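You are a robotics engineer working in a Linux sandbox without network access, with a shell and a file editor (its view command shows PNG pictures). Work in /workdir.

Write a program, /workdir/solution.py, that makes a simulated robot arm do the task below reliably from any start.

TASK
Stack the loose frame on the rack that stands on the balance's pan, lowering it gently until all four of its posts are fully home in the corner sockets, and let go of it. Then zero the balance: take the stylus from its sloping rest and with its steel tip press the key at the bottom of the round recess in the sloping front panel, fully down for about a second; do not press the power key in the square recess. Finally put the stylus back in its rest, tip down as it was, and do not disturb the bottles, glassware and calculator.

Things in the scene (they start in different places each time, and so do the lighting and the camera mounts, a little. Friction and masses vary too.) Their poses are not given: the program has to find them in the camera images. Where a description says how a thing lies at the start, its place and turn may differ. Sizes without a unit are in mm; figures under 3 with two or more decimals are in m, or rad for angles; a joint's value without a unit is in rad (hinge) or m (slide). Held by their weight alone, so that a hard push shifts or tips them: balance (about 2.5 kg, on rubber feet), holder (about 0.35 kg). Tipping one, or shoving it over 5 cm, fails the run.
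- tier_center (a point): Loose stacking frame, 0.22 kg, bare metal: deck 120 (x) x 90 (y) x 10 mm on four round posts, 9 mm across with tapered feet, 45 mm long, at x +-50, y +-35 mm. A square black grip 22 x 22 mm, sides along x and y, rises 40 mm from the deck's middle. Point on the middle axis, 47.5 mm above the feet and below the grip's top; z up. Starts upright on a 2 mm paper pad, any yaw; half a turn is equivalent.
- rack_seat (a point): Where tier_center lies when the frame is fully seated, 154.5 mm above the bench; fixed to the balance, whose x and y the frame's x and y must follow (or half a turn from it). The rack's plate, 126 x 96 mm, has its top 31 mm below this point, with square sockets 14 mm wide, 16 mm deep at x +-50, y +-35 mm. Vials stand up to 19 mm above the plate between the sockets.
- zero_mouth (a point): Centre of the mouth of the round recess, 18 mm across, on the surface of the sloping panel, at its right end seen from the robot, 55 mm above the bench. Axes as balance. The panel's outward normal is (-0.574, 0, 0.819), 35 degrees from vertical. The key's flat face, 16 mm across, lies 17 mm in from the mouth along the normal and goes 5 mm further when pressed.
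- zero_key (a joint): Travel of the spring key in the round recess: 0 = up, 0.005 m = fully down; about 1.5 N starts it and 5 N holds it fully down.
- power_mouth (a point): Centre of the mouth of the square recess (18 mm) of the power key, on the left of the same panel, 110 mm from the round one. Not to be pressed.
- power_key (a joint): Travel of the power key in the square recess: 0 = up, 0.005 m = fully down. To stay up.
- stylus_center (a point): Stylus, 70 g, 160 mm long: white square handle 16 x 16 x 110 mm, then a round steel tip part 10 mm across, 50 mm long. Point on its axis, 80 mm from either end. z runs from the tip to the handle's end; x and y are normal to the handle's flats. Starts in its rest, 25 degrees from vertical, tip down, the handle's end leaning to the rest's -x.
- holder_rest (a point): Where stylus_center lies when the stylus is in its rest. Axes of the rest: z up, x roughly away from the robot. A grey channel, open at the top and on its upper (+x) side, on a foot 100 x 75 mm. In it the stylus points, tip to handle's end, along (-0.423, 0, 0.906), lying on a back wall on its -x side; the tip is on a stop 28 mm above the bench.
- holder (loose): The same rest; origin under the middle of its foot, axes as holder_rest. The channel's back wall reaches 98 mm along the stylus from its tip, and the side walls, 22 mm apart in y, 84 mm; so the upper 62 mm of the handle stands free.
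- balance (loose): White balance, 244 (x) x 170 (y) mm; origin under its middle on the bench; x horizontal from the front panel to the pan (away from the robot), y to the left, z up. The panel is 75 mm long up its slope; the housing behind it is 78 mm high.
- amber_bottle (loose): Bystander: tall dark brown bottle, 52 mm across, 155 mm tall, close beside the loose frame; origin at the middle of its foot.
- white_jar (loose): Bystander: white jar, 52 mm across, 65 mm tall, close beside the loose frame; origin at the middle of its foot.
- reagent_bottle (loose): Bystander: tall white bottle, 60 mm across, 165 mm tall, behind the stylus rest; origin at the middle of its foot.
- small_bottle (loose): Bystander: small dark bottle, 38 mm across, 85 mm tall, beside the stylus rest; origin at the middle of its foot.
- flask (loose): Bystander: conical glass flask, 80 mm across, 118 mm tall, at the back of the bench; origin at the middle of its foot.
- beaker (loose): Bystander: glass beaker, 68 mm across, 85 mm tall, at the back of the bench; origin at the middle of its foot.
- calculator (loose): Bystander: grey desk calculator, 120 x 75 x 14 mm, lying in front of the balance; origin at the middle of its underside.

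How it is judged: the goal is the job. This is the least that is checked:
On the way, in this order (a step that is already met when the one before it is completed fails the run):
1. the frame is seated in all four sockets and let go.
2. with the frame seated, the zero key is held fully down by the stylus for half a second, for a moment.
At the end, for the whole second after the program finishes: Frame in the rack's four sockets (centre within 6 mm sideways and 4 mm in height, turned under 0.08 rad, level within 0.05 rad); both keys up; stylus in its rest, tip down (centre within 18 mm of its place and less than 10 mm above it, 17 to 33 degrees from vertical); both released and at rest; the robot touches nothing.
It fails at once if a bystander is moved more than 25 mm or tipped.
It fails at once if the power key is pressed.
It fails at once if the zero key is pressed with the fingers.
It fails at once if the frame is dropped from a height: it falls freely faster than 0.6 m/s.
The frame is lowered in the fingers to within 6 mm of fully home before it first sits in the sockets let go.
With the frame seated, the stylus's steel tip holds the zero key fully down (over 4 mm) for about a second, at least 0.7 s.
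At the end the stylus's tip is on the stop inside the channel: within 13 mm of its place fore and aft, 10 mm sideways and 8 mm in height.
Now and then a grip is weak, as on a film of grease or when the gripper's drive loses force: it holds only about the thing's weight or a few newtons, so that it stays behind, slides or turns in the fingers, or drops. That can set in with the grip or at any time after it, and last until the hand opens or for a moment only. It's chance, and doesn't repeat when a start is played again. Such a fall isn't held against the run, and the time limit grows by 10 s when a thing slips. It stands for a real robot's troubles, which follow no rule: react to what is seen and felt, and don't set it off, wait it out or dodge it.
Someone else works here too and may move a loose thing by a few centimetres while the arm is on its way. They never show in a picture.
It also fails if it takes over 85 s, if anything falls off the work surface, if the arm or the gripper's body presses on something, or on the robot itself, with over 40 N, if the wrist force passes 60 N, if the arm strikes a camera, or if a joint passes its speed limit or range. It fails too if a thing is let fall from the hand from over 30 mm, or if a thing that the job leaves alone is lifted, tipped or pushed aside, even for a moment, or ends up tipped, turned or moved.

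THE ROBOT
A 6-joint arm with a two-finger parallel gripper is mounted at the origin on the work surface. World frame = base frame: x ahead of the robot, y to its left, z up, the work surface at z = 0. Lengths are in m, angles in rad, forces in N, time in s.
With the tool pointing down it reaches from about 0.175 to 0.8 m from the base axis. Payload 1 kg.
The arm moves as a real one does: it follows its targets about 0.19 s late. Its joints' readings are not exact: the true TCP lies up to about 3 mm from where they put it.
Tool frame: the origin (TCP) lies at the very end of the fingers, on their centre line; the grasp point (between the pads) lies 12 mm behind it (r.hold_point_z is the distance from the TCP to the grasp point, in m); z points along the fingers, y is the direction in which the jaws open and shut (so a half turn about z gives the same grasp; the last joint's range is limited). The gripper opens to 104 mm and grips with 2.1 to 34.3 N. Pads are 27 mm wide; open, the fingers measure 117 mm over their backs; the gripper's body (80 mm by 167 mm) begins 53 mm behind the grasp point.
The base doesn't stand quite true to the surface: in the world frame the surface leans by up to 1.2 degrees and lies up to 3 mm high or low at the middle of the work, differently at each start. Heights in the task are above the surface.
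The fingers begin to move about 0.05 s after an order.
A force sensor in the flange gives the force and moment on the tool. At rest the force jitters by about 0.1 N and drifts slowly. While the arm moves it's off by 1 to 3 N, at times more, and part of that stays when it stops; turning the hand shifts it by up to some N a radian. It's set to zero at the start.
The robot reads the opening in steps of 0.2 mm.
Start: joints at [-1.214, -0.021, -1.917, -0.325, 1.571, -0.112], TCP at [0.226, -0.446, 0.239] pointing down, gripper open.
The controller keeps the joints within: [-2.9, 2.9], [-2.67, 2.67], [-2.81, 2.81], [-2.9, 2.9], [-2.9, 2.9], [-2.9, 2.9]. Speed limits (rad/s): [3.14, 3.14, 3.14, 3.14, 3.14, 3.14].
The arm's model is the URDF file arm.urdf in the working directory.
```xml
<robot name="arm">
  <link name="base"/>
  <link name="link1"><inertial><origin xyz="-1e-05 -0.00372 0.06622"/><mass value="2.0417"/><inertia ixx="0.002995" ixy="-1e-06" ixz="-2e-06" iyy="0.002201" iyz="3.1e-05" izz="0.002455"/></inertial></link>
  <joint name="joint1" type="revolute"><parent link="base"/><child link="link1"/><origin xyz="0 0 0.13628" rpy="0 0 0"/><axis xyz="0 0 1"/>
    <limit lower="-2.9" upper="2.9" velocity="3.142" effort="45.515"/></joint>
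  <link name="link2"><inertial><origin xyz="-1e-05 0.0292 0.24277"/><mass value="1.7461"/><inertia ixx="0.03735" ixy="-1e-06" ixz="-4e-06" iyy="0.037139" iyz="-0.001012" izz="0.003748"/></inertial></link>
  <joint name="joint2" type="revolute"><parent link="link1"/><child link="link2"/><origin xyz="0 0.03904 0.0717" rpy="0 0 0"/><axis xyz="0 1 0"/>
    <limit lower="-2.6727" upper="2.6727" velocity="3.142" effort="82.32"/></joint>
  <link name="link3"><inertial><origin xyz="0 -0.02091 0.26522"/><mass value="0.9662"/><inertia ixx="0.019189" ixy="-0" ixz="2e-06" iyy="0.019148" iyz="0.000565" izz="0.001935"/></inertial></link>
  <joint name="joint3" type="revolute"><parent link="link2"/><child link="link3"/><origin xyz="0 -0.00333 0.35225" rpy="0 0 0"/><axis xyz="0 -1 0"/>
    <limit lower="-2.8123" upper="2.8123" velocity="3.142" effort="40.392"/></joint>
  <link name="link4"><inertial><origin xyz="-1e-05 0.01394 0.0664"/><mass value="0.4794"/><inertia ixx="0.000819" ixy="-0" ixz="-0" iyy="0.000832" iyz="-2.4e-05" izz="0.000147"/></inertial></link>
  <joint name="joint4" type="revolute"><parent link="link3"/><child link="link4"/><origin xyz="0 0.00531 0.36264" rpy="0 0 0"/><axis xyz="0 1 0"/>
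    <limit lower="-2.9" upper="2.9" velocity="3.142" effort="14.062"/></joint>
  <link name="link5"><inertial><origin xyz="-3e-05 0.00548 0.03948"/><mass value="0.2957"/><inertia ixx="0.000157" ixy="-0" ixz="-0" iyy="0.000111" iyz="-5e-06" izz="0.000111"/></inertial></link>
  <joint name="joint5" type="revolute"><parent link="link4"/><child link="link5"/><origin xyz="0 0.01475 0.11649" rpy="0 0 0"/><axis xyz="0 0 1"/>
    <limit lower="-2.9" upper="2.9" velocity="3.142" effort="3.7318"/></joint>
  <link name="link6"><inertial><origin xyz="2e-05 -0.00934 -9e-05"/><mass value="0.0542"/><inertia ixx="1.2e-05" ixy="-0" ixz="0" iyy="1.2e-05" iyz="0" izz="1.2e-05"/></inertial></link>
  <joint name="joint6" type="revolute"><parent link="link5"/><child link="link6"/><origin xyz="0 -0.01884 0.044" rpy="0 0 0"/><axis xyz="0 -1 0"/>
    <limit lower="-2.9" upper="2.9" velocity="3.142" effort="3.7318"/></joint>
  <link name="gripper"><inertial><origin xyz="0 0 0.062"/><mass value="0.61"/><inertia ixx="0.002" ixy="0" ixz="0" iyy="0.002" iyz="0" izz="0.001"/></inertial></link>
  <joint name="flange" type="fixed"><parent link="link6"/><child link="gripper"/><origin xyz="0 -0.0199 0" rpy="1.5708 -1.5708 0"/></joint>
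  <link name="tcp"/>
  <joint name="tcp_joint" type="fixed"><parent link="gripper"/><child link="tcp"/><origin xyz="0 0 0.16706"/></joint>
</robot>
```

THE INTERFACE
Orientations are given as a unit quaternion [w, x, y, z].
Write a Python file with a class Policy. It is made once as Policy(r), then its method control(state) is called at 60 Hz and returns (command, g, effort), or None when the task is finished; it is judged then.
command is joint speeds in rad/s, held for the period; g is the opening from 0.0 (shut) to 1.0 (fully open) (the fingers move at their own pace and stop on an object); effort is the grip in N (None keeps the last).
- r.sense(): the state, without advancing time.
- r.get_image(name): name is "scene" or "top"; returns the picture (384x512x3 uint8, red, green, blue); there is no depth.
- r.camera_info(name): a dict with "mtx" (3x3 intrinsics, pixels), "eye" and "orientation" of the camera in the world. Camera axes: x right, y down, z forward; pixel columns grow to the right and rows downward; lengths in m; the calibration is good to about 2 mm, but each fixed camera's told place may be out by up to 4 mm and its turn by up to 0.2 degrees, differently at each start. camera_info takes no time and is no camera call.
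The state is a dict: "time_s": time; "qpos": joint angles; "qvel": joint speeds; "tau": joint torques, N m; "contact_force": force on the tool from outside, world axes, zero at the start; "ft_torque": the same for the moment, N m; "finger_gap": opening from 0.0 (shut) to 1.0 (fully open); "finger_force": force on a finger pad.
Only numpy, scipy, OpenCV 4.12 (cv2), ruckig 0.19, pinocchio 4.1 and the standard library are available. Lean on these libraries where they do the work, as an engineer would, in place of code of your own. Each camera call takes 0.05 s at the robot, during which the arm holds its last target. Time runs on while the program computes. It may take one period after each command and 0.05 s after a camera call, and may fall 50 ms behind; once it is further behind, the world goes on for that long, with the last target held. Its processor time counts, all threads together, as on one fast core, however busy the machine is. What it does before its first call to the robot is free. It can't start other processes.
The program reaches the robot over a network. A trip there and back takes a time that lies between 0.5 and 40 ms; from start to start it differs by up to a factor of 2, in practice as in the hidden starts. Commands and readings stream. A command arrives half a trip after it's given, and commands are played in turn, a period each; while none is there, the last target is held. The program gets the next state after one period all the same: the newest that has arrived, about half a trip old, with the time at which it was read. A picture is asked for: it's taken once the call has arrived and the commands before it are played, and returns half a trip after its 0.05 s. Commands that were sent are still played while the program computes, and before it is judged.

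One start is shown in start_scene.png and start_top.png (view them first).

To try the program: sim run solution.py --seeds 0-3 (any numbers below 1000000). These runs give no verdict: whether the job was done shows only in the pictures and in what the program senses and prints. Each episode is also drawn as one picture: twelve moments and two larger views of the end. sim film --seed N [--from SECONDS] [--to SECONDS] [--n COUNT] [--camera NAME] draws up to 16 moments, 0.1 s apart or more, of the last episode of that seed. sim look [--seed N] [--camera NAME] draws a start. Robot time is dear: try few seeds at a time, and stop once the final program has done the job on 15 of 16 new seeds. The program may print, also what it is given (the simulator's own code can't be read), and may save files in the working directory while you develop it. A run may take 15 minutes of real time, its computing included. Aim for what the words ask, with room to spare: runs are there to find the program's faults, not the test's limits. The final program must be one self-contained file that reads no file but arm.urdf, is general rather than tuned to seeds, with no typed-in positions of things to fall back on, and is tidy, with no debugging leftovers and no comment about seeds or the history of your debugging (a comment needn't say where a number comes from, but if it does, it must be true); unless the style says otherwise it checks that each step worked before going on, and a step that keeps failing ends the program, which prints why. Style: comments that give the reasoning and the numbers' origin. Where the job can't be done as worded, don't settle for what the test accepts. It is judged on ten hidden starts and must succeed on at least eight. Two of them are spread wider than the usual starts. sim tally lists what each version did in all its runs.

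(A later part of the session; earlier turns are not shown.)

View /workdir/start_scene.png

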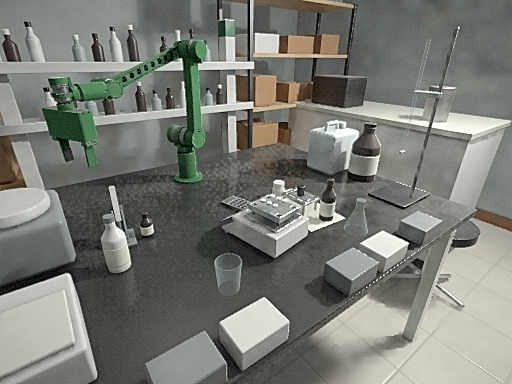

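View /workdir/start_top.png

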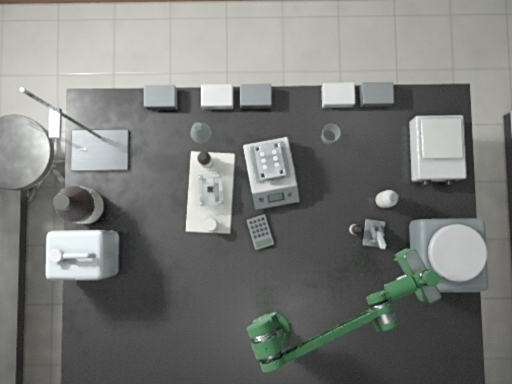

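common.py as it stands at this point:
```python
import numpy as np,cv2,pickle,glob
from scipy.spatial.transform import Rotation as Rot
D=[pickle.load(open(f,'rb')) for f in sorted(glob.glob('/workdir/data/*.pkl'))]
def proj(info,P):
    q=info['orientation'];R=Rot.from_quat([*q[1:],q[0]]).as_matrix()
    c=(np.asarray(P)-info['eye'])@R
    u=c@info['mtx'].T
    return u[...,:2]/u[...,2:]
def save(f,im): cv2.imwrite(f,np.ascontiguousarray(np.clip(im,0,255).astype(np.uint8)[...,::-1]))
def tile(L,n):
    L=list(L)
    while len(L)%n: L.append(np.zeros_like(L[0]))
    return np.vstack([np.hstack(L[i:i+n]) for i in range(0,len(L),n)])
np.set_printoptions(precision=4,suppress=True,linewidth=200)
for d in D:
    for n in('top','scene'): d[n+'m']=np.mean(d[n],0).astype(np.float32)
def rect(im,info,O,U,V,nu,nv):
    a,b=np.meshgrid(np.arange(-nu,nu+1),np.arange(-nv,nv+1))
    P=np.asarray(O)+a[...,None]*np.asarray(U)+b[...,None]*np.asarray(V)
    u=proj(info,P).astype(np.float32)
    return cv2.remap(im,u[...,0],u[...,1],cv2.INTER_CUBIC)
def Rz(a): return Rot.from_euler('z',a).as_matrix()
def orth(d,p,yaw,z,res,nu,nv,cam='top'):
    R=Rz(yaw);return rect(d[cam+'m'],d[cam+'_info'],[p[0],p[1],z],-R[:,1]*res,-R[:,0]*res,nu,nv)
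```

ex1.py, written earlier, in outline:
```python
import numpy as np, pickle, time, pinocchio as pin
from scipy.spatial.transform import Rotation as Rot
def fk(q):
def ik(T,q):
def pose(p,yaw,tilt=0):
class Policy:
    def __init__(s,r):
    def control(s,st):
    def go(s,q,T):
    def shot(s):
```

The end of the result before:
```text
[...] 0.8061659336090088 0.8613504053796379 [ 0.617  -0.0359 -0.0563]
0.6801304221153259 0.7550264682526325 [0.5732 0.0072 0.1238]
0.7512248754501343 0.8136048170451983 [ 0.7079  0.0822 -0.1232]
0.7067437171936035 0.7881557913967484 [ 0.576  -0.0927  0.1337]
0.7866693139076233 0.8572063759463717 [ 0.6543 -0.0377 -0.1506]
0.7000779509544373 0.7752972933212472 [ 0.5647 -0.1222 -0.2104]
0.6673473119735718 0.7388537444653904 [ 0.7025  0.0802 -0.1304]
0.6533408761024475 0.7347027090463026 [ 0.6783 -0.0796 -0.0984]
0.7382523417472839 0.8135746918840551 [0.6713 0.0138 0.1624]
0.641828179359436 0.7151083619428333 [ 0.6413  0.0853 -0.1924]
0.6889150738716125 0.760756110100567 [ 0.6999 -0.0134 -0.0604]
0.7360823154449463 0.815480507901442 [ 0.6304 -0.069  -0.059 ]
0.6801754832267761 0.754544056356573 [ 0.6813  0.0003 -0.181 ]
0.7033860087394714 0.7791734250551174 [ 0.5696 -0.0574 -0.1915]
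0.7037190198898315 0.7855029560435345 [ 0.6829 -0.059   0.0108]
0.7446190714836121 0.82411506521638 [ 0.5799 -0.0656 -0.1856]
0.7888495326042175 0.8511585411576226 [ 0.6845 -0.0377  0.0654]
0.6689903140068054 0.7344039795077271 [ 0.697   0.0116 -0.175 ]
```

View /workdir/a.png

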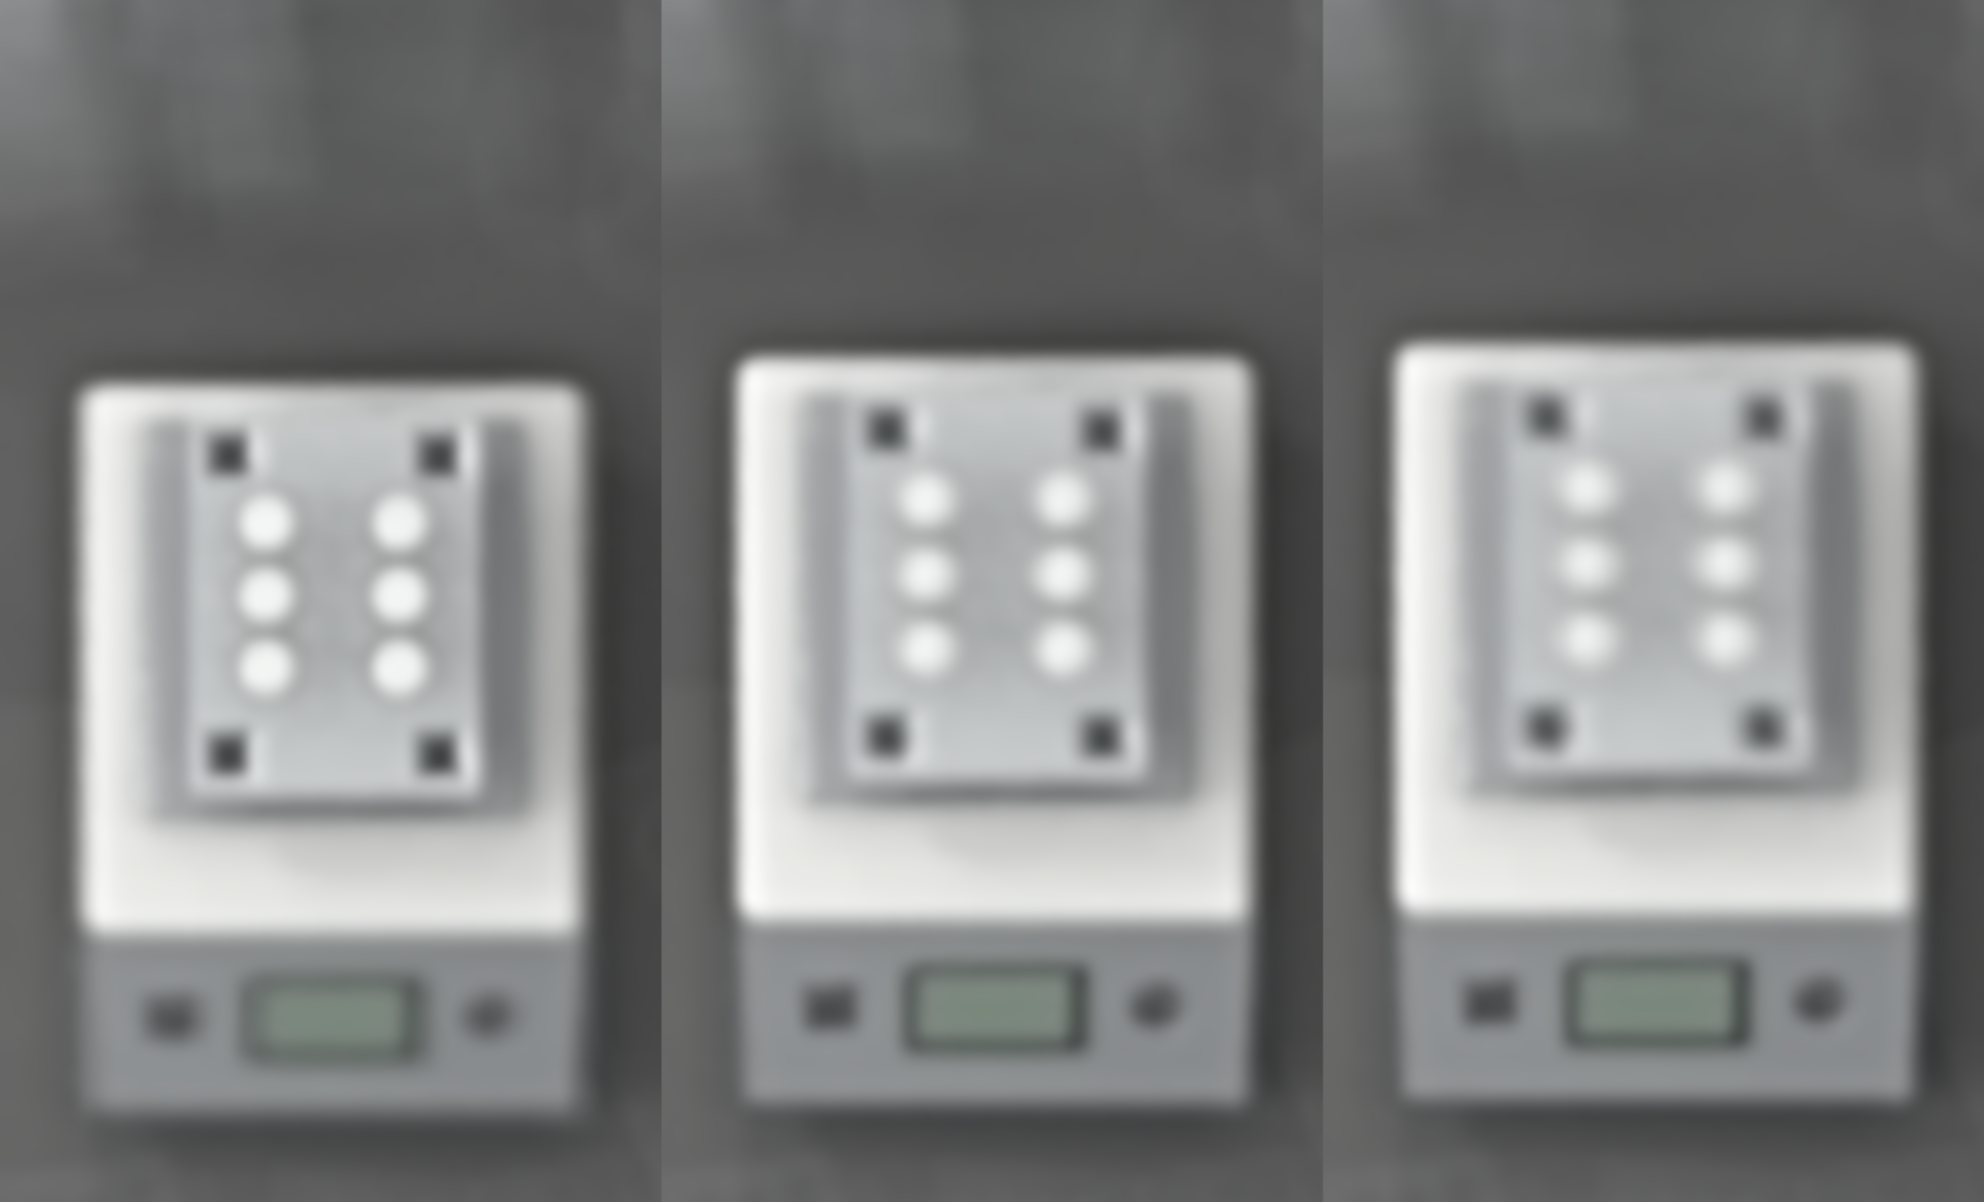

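```bash
cd /workdir; cat > g2.py <<'E'
from common import *
B=np.load('B.npy');L=[];S=[];L2=[];L3=[];FP=[];SP=[]
for d,b in zip(D,B):
    res=.002;g=orth(d,(.5,0),0,.077,res,300,150).mean(2)
    box=lambda s:cv2.blur(g,(s,s))
    ring=cv2.erode(cv2.blur(g,(7,7)),cv2.circle(np.zeros((29,29),np.uint8),(14,14),13,1,1))
    sc=ring-box(9)
    Y,X=np.meshgrid(-np.arange(-300,301)*res,.5-np.arange(-150,151)*res)
    sc[np.hypot(X-b[0],Y-b[1])<.1]=0
    i=np.unravel_index(sc.argmax(),sc.shape);p=(X[i],Y[i]);print(sc.max(),p);FP.append(p)
    L.append(orth(d,p,0,.077,.00075,160,160))
    u=proj(d['scene_info'],[*p,.05]);w=int(.1*289/np.linalg.norm(d['scene_info']['eye']-[*p,.05]))
    L2.append(cv2.resize(cv2.getRectSubPix(d['scenem'],(2*w,2*w),tuple(u.round())),(321,321),interpolation=cv2.INTER_CUBIC))
np.save('FP.npy',FP)
save('a.png',tile(L,6));save('b.png',tile(L2,6))
E
python3 g2.py
```

View /workdir/a.png

View /workdir/b.png

```text
40.3845 (np.float64(0.494), np.float64(-0.06))
45.995827 (np.float64(0.58), np.float64(-0.264))
55.937286 (np.float64(0.596), np.float64(-0.3))
48.564568 (np.float64(0.562), np.float64(-0.294))
70.39488 (np.float64(0.46799999999999997), np.float64(0.266))
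47.598877 (np.float64(0.544), np.float64(-0.392))
59.604385 (np.float64(0.8), np.float64(-0.596))
50.281082 (np.float64(0.392), np.float64(0.34600000000000003))
65.01149 (np.float64(0.422), np.float64(-0.26))
26.784729 (np.float64(0.438), np.float64(0.42))
47.034286 (np.float64(0.554), np.float64(-0.304))
56.34867 (np.float64(0.39), np.float64(0.306))
49.18142 (np.float64(0.5680000000000001), np.float64(-0.196))
43.779808 (np.float64(0.556), np.float64(-0.374))
62.831528 (np.float64(0.558), np.float64(0.264))
20.16761 (np.float64(0.46799999999999997), np.float64(0.394))
46.0773 (np.float64(0.414), np.float64(-0.266))
74.24164 (np.float64(0.46399999999999997), np.float64(0.214))
53.502506 (np.float64(0.546), np.float64(0.512))
67.24984 (np.float64(0.384), np.float64(0.244))
47.949455 (np.float64(0.478), np.float64(0.17400000000000002))
37.63086 (np.float64(0.31), np.float64(0.262))
53.977745 (np.float64(0.584), np.float64(0.334))
85.119484 (np.float64(0.418), np.float64(-0.316))
```

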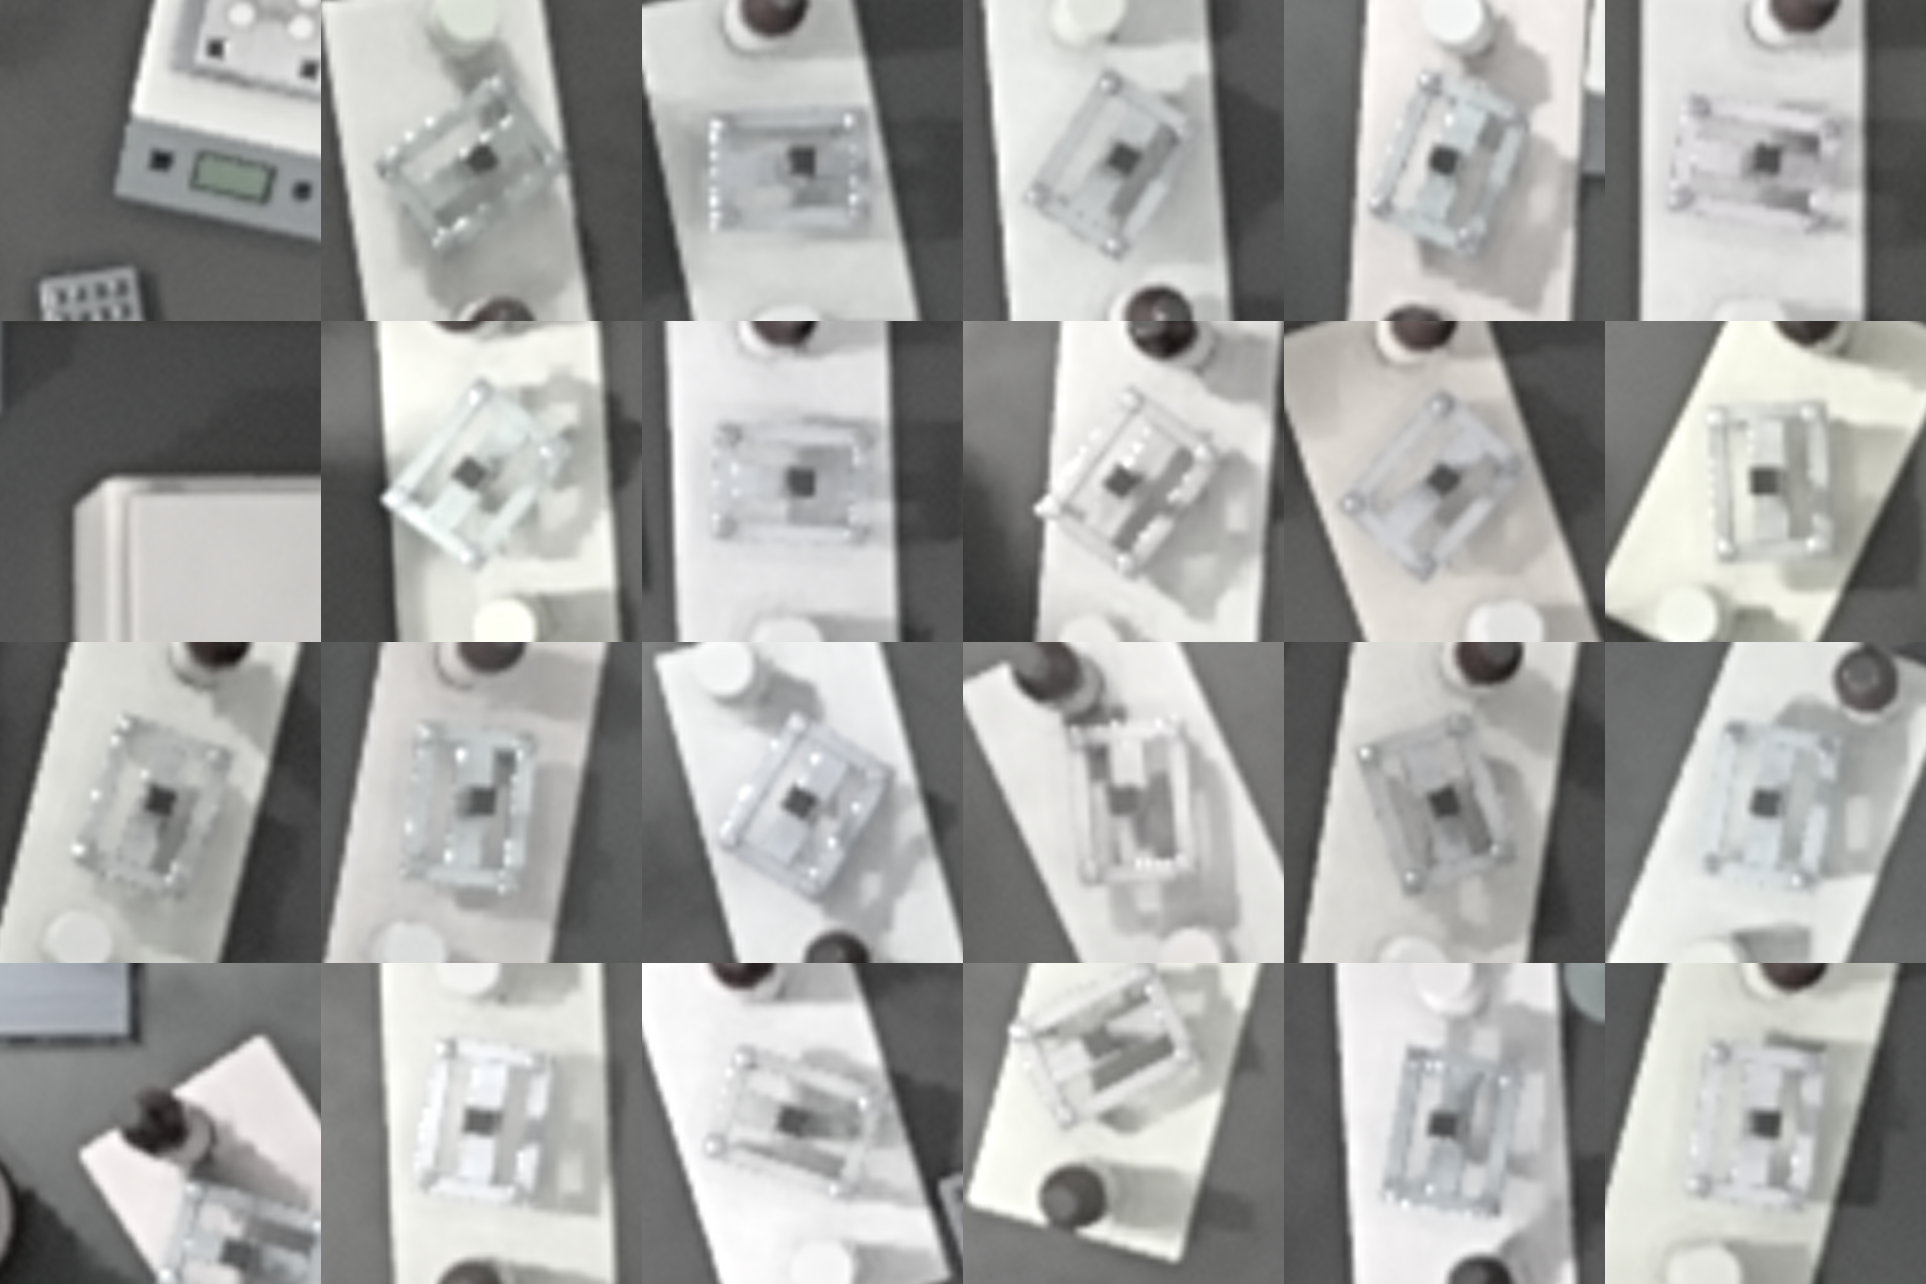

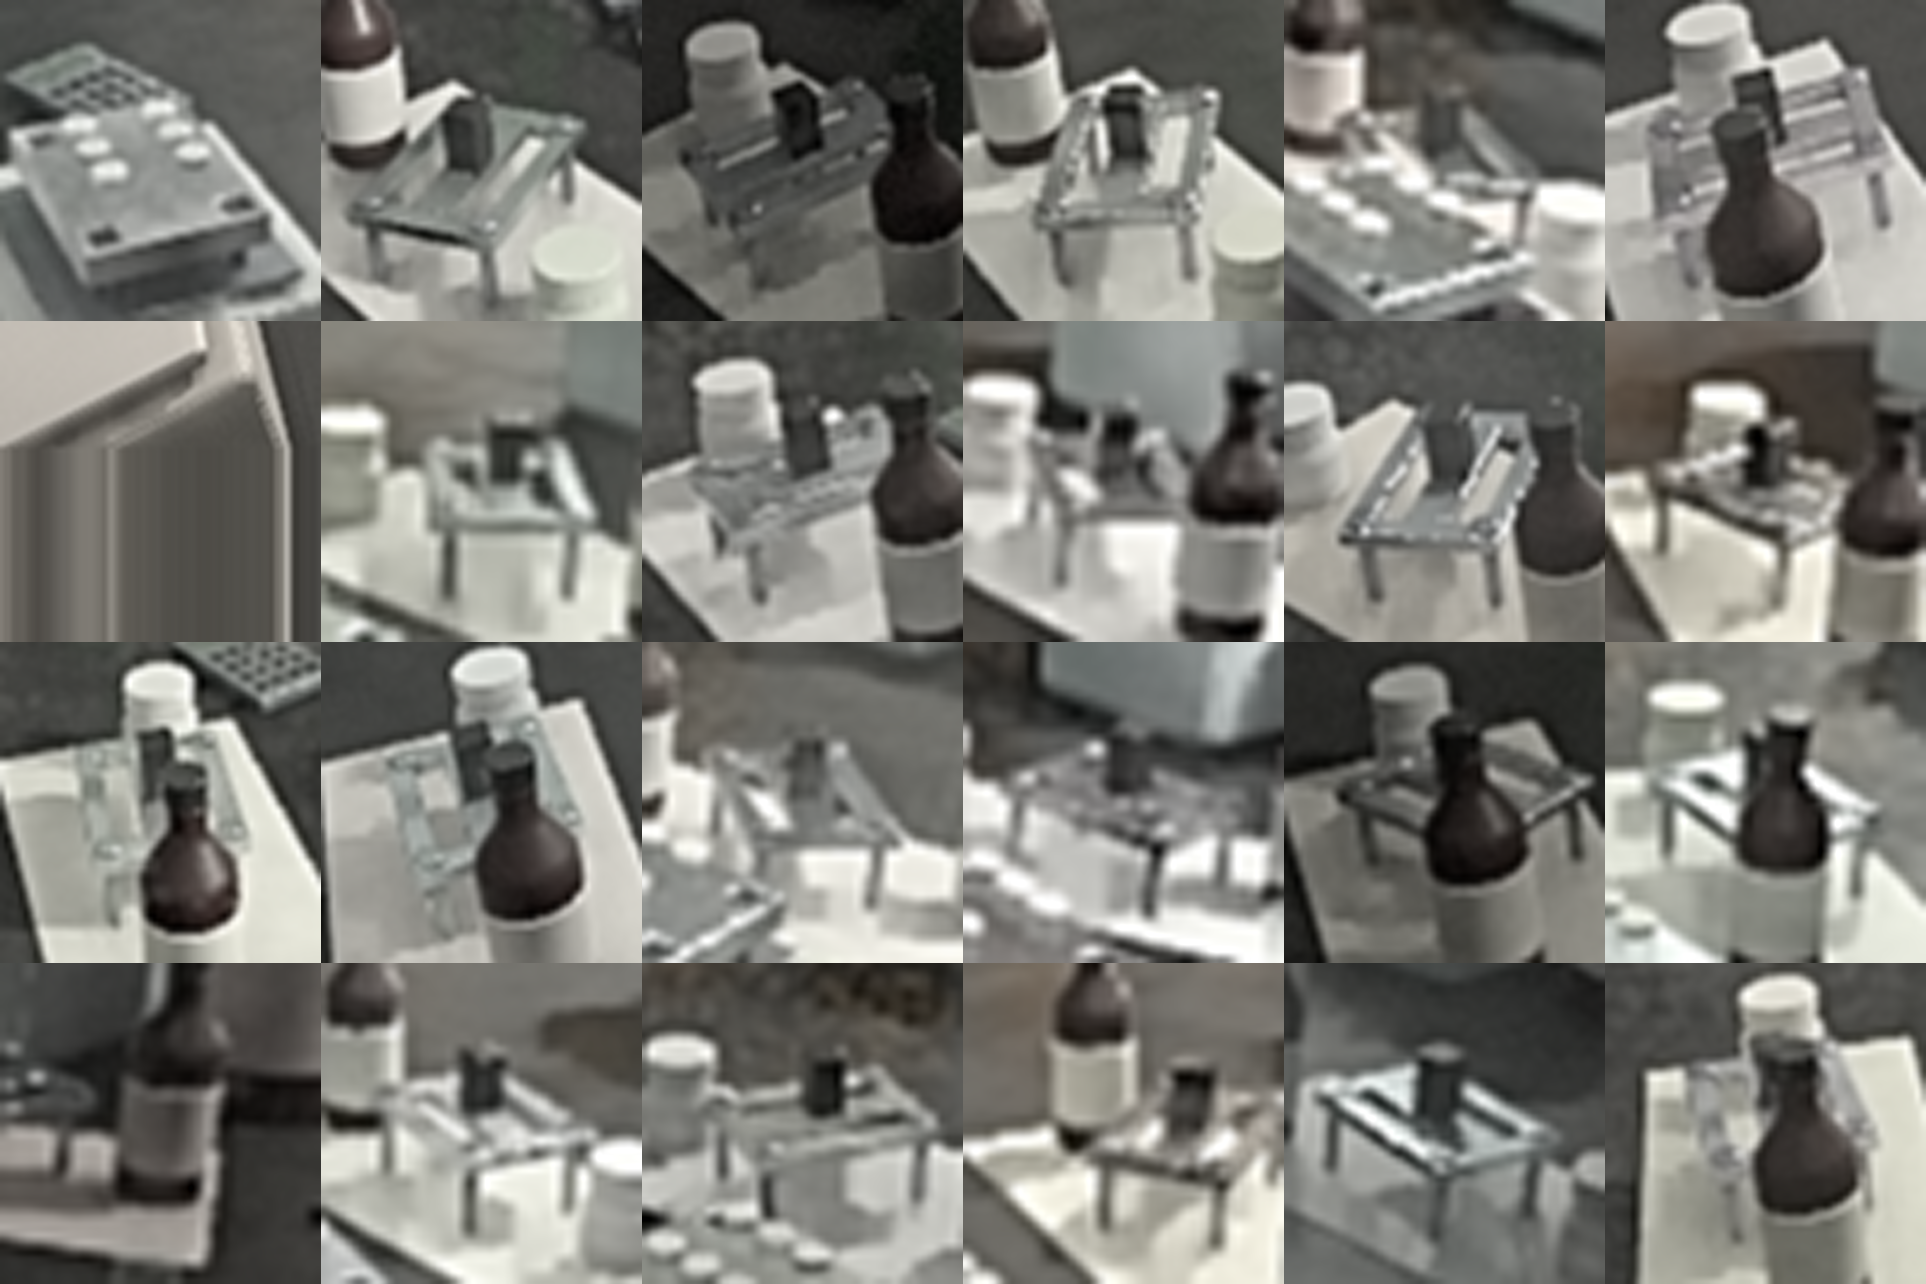

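```bash
cd /workdir; cat > g3.py <<'E'
from common import *
from scipy.ndimage import map_coordinates as mc
B=np.load('B.npy');L=[];L2=[];SP=[]
ax=np.array([-.423,0,.906])
for d,b in zip(D,B):
    G={n:d[n+'m'].mean(2) for n in('top','scene')}
    X,Y=np.meshgrid(np.arange(.25,.7,.003),np.arange(-.6,.6,.003));C=np.stack([X.ravel(),Y.ravel(),X.ravel()*0+.028],1)
    best=(-1e9,)
    for yaw in np.arange(-.4,.41,.1):
        sc=[]
        for n in G:
            v=[]
            for s in (.1,.115,.13,.145,.153):
                u=proj(d[n+'_info'],C+Rz(yaw)@ax*s);t=proj(d[n+'_info'],C+Rz(yaw)@ax*(s+.01))-u;t/=np.linalg.norm(t,axis=1)[:,None];nn=t[:,::-1]*[1,-1]*4.5
                f=lambda u:mc(G[n],u.T[::-1],order=1)
                v.append(f(u)-np.maximum(f(u+nn),f(u-nn)))
            sc.append(np.mean(v,0))
        s=sc[0]+np.minimum(sc[1],40);i=s.argmax()
        if s[i]>best[0]:best=(s[i],*C[i,:2],yaw)
    print(np.array(best));p=best[1:3];SP.append(best[1:])
    L.append(orth(d,p,0,.02,.0006,160,160)*1.3)
    u=proj(d['scene_info'],[p[0]-.02,p[1],.08]);w=int(.11*289/np.linalg.norm(d['scene_info']['eye']-[*p,.05]))
    L2.append(cv2.resize(cv2.getRectSubPix(d['scenem'],(2*w,2*w),tuple(u.round())),(321,321),interpolation=cv2.INTER_CUBIC)*1.3)
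np.save('SP.npy',SP)
save('a.png',tile(L,6));save('b.png',tile(L2,6))
E
python3 g3.py
```

View /workdir/a.png

View /workdir/b.png

```text
[114.2339   0.442    0.261   -0.3   ]
[141.6991   0.43     0.228    0.2   ]
[190.047   0.385   0.444   0.1  ]
[140.6418   0.559    0.267    0.3   ]
[166.7972   0.508   -0.246   -0.    ]
[165.1015   0.475    0.402    0.1   ]
[110.1436   0.628    0.444    0.3   ]
[156.3569   0.439   -0.336    0.2   ]
[100.8036   0.625    0.426    0.4   ]
[116.6312   0.478   -0.291   -0.    ]
[120.4195   0.511    0.303   -0.    ]
[138.2663   0.514   -0.405    0.1   ]
[182.9361   0.445    0.426    0.3   ]
[151.5319   0.457    0.483    0.4   ]
[133.7591   0.448   -0.327   -0.2   ]
[157.6887   0.613   -0.306    0.2   ]
[158.0161   0.433    0.237    0.3   ]
[123.5167   0.4     -0.402    0.4   ]
[163.1033   0.502   -0.285    0.2   ]
[143.3972   0.367   -0.261    0.3   ]
[124.9608   0.505   -0.411   -0.1   ]
[138.5723   0.481   -0.372    0.4   ]
[95.1514  0.484  -0.297  -0.1   ]
[125.6724   0.439    0.339    0.1   ]
```

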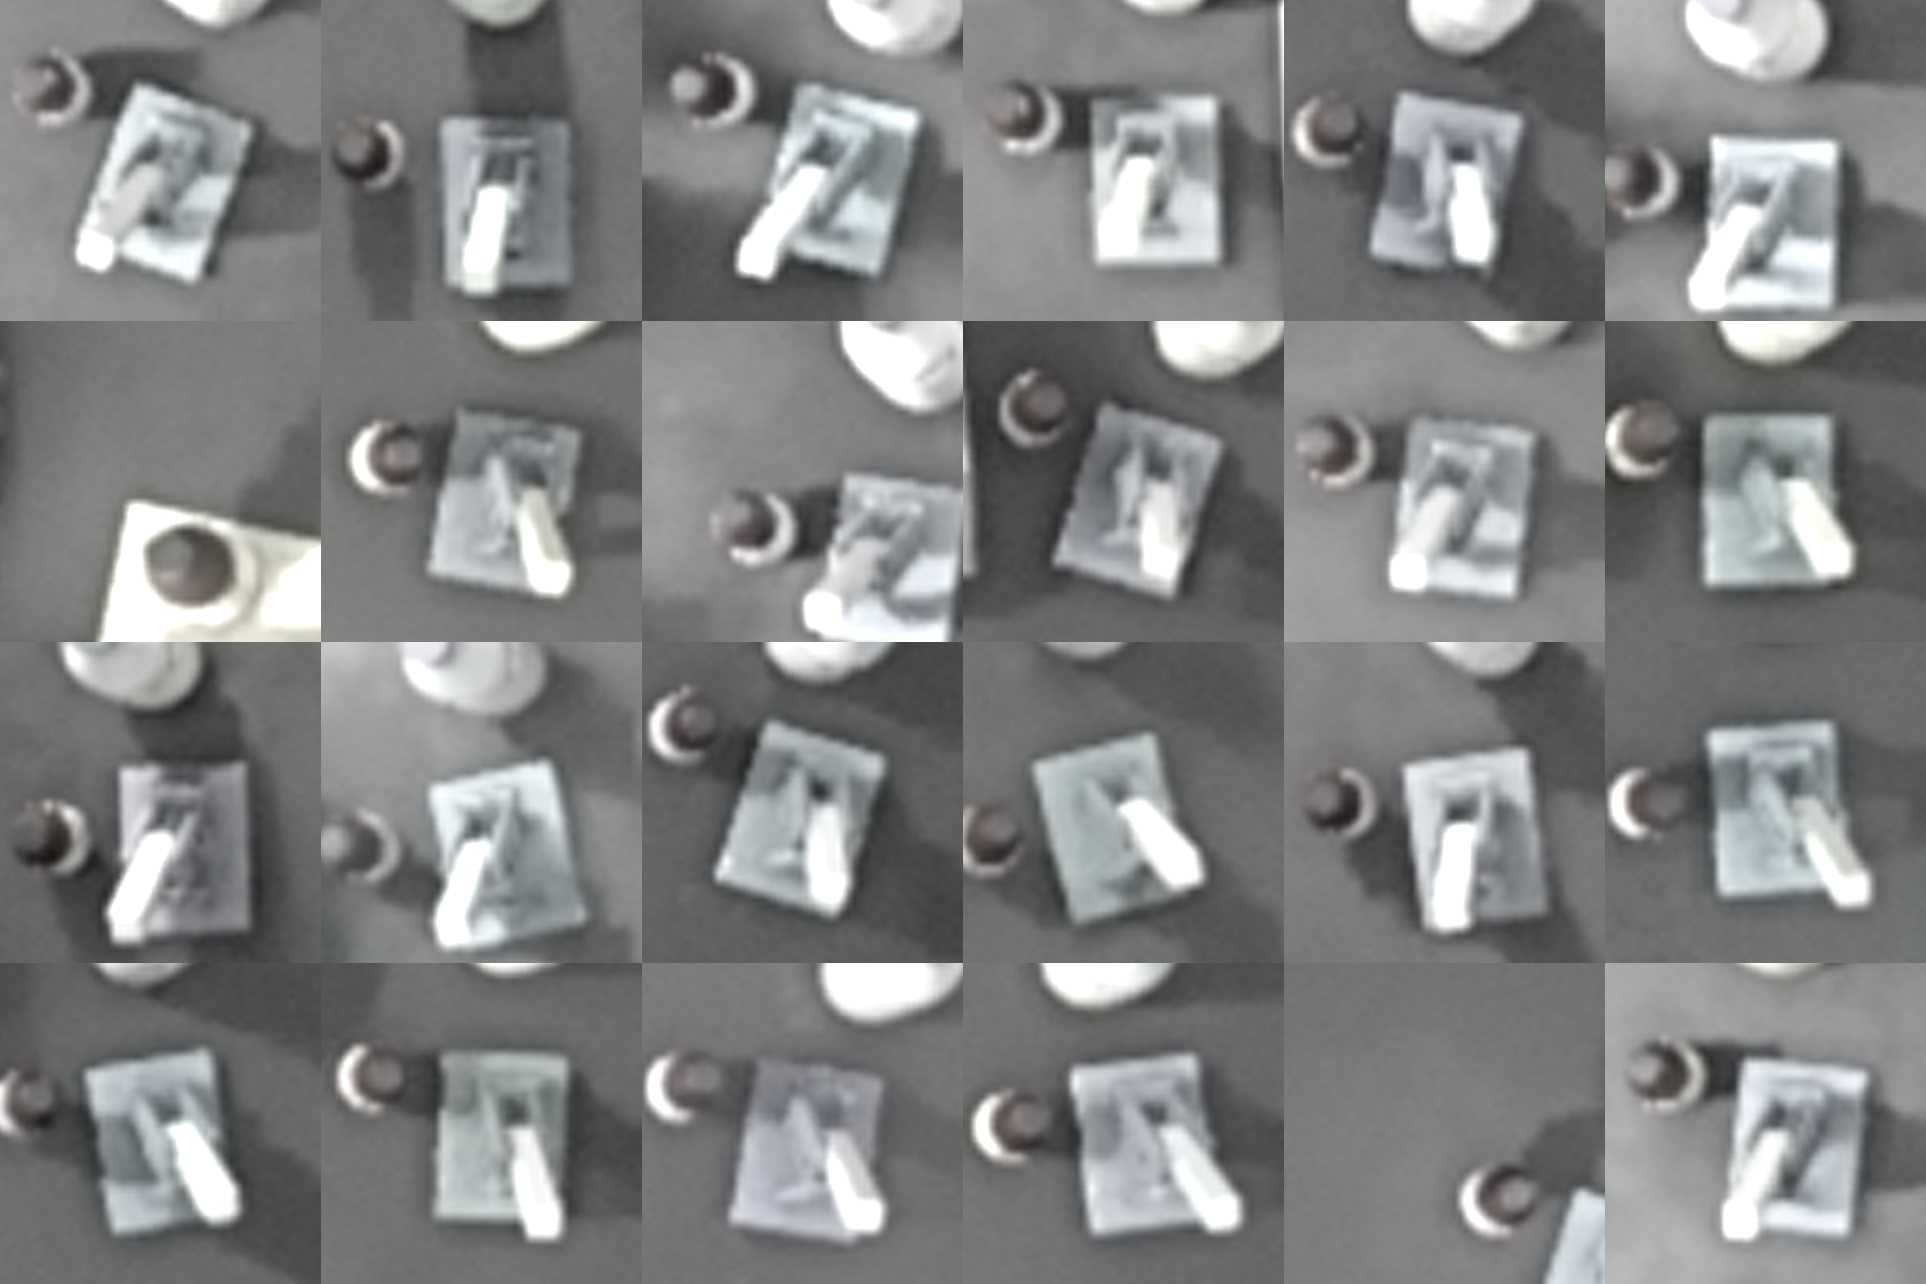

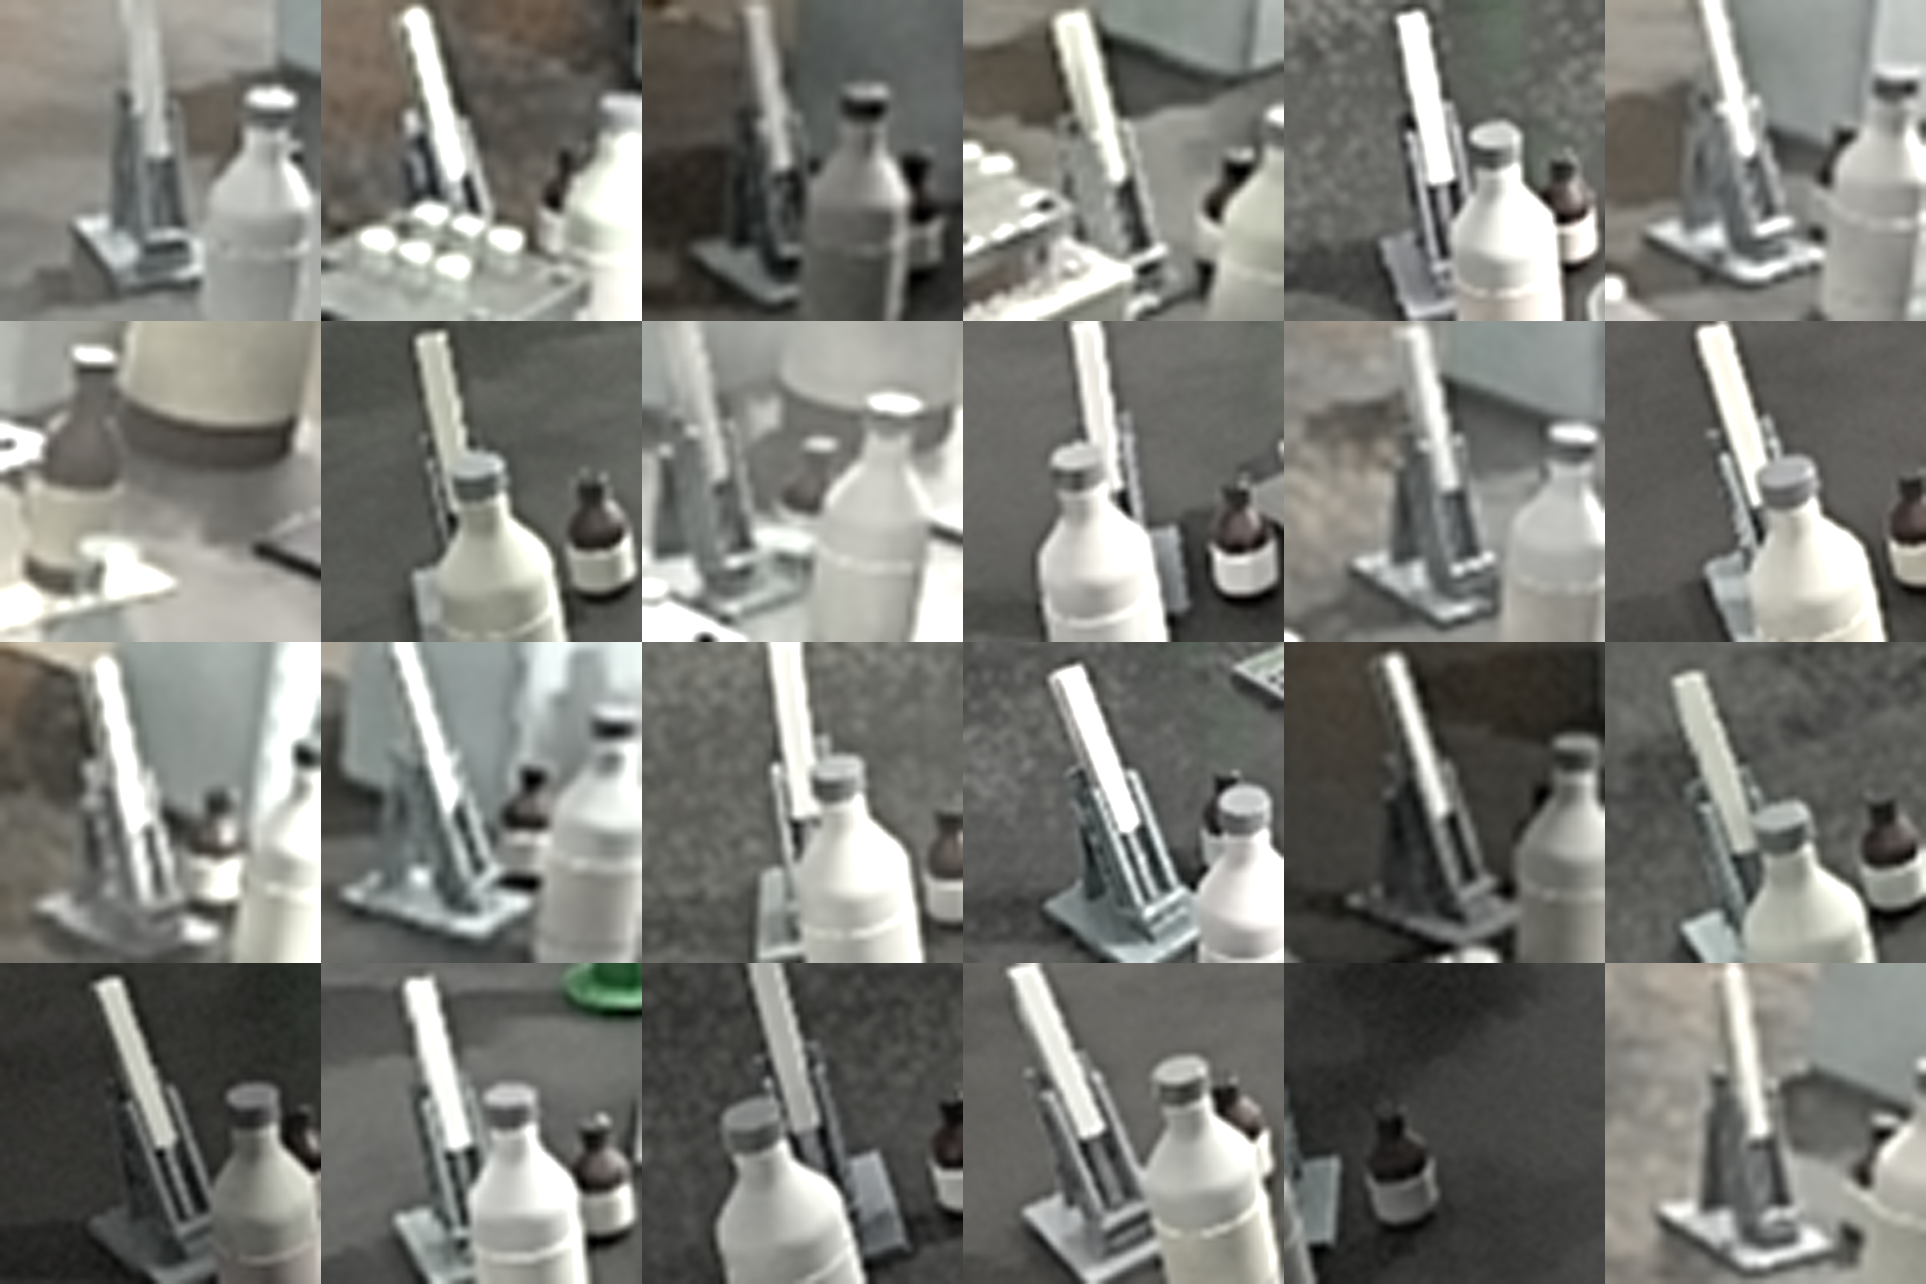

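```bash
cd /workdir; cat > g4.py <<'E'
from common import *
from ex1 import fk
log,shots,info=pickle.load(open(sorted(glob.glob('ex/*.pkl'))[2],'rb'))
L=[]
def plane(k,cam,O,U,V):
    st,im=shots[k];T=fk(st['qpos']);R=T[:3,:3]
    a=rect(im[cam].astype(np.float32),info[cam],T[:3,3]+R@O,R@U*.0004,R@V*.0004,280,240)*1.3
    a=a.copy();a[::25,::25]=(255,0,0);a[240,:]*=.5;a[:,280]*=.5
    for i in range(5,561,25):
        for j in range(15,481,25): a[j:j+2,i:i+2]=(255,255,0)
    return a
X,Y,Z=np.eye(3)
L=[plane(1,'scene',np.array([.025,0,-.08]),Y,Z),plane(3,'scene',np.array([.025,0,-.08]),Y,Z),plane(6,'scene',np.array([-.025,0,-.08]),Y,Z),
plane(2,'scene',np.array([0,.056,-.08]),X,Z),plane(5,'top',np.array([0,0,-.15]),Y,X),plane(6,'top',np.array([0,0,-.15]),Y,X)]
save('a.png',tile(L,3))
E
python3 g4.py
```

View /workdir/a.png

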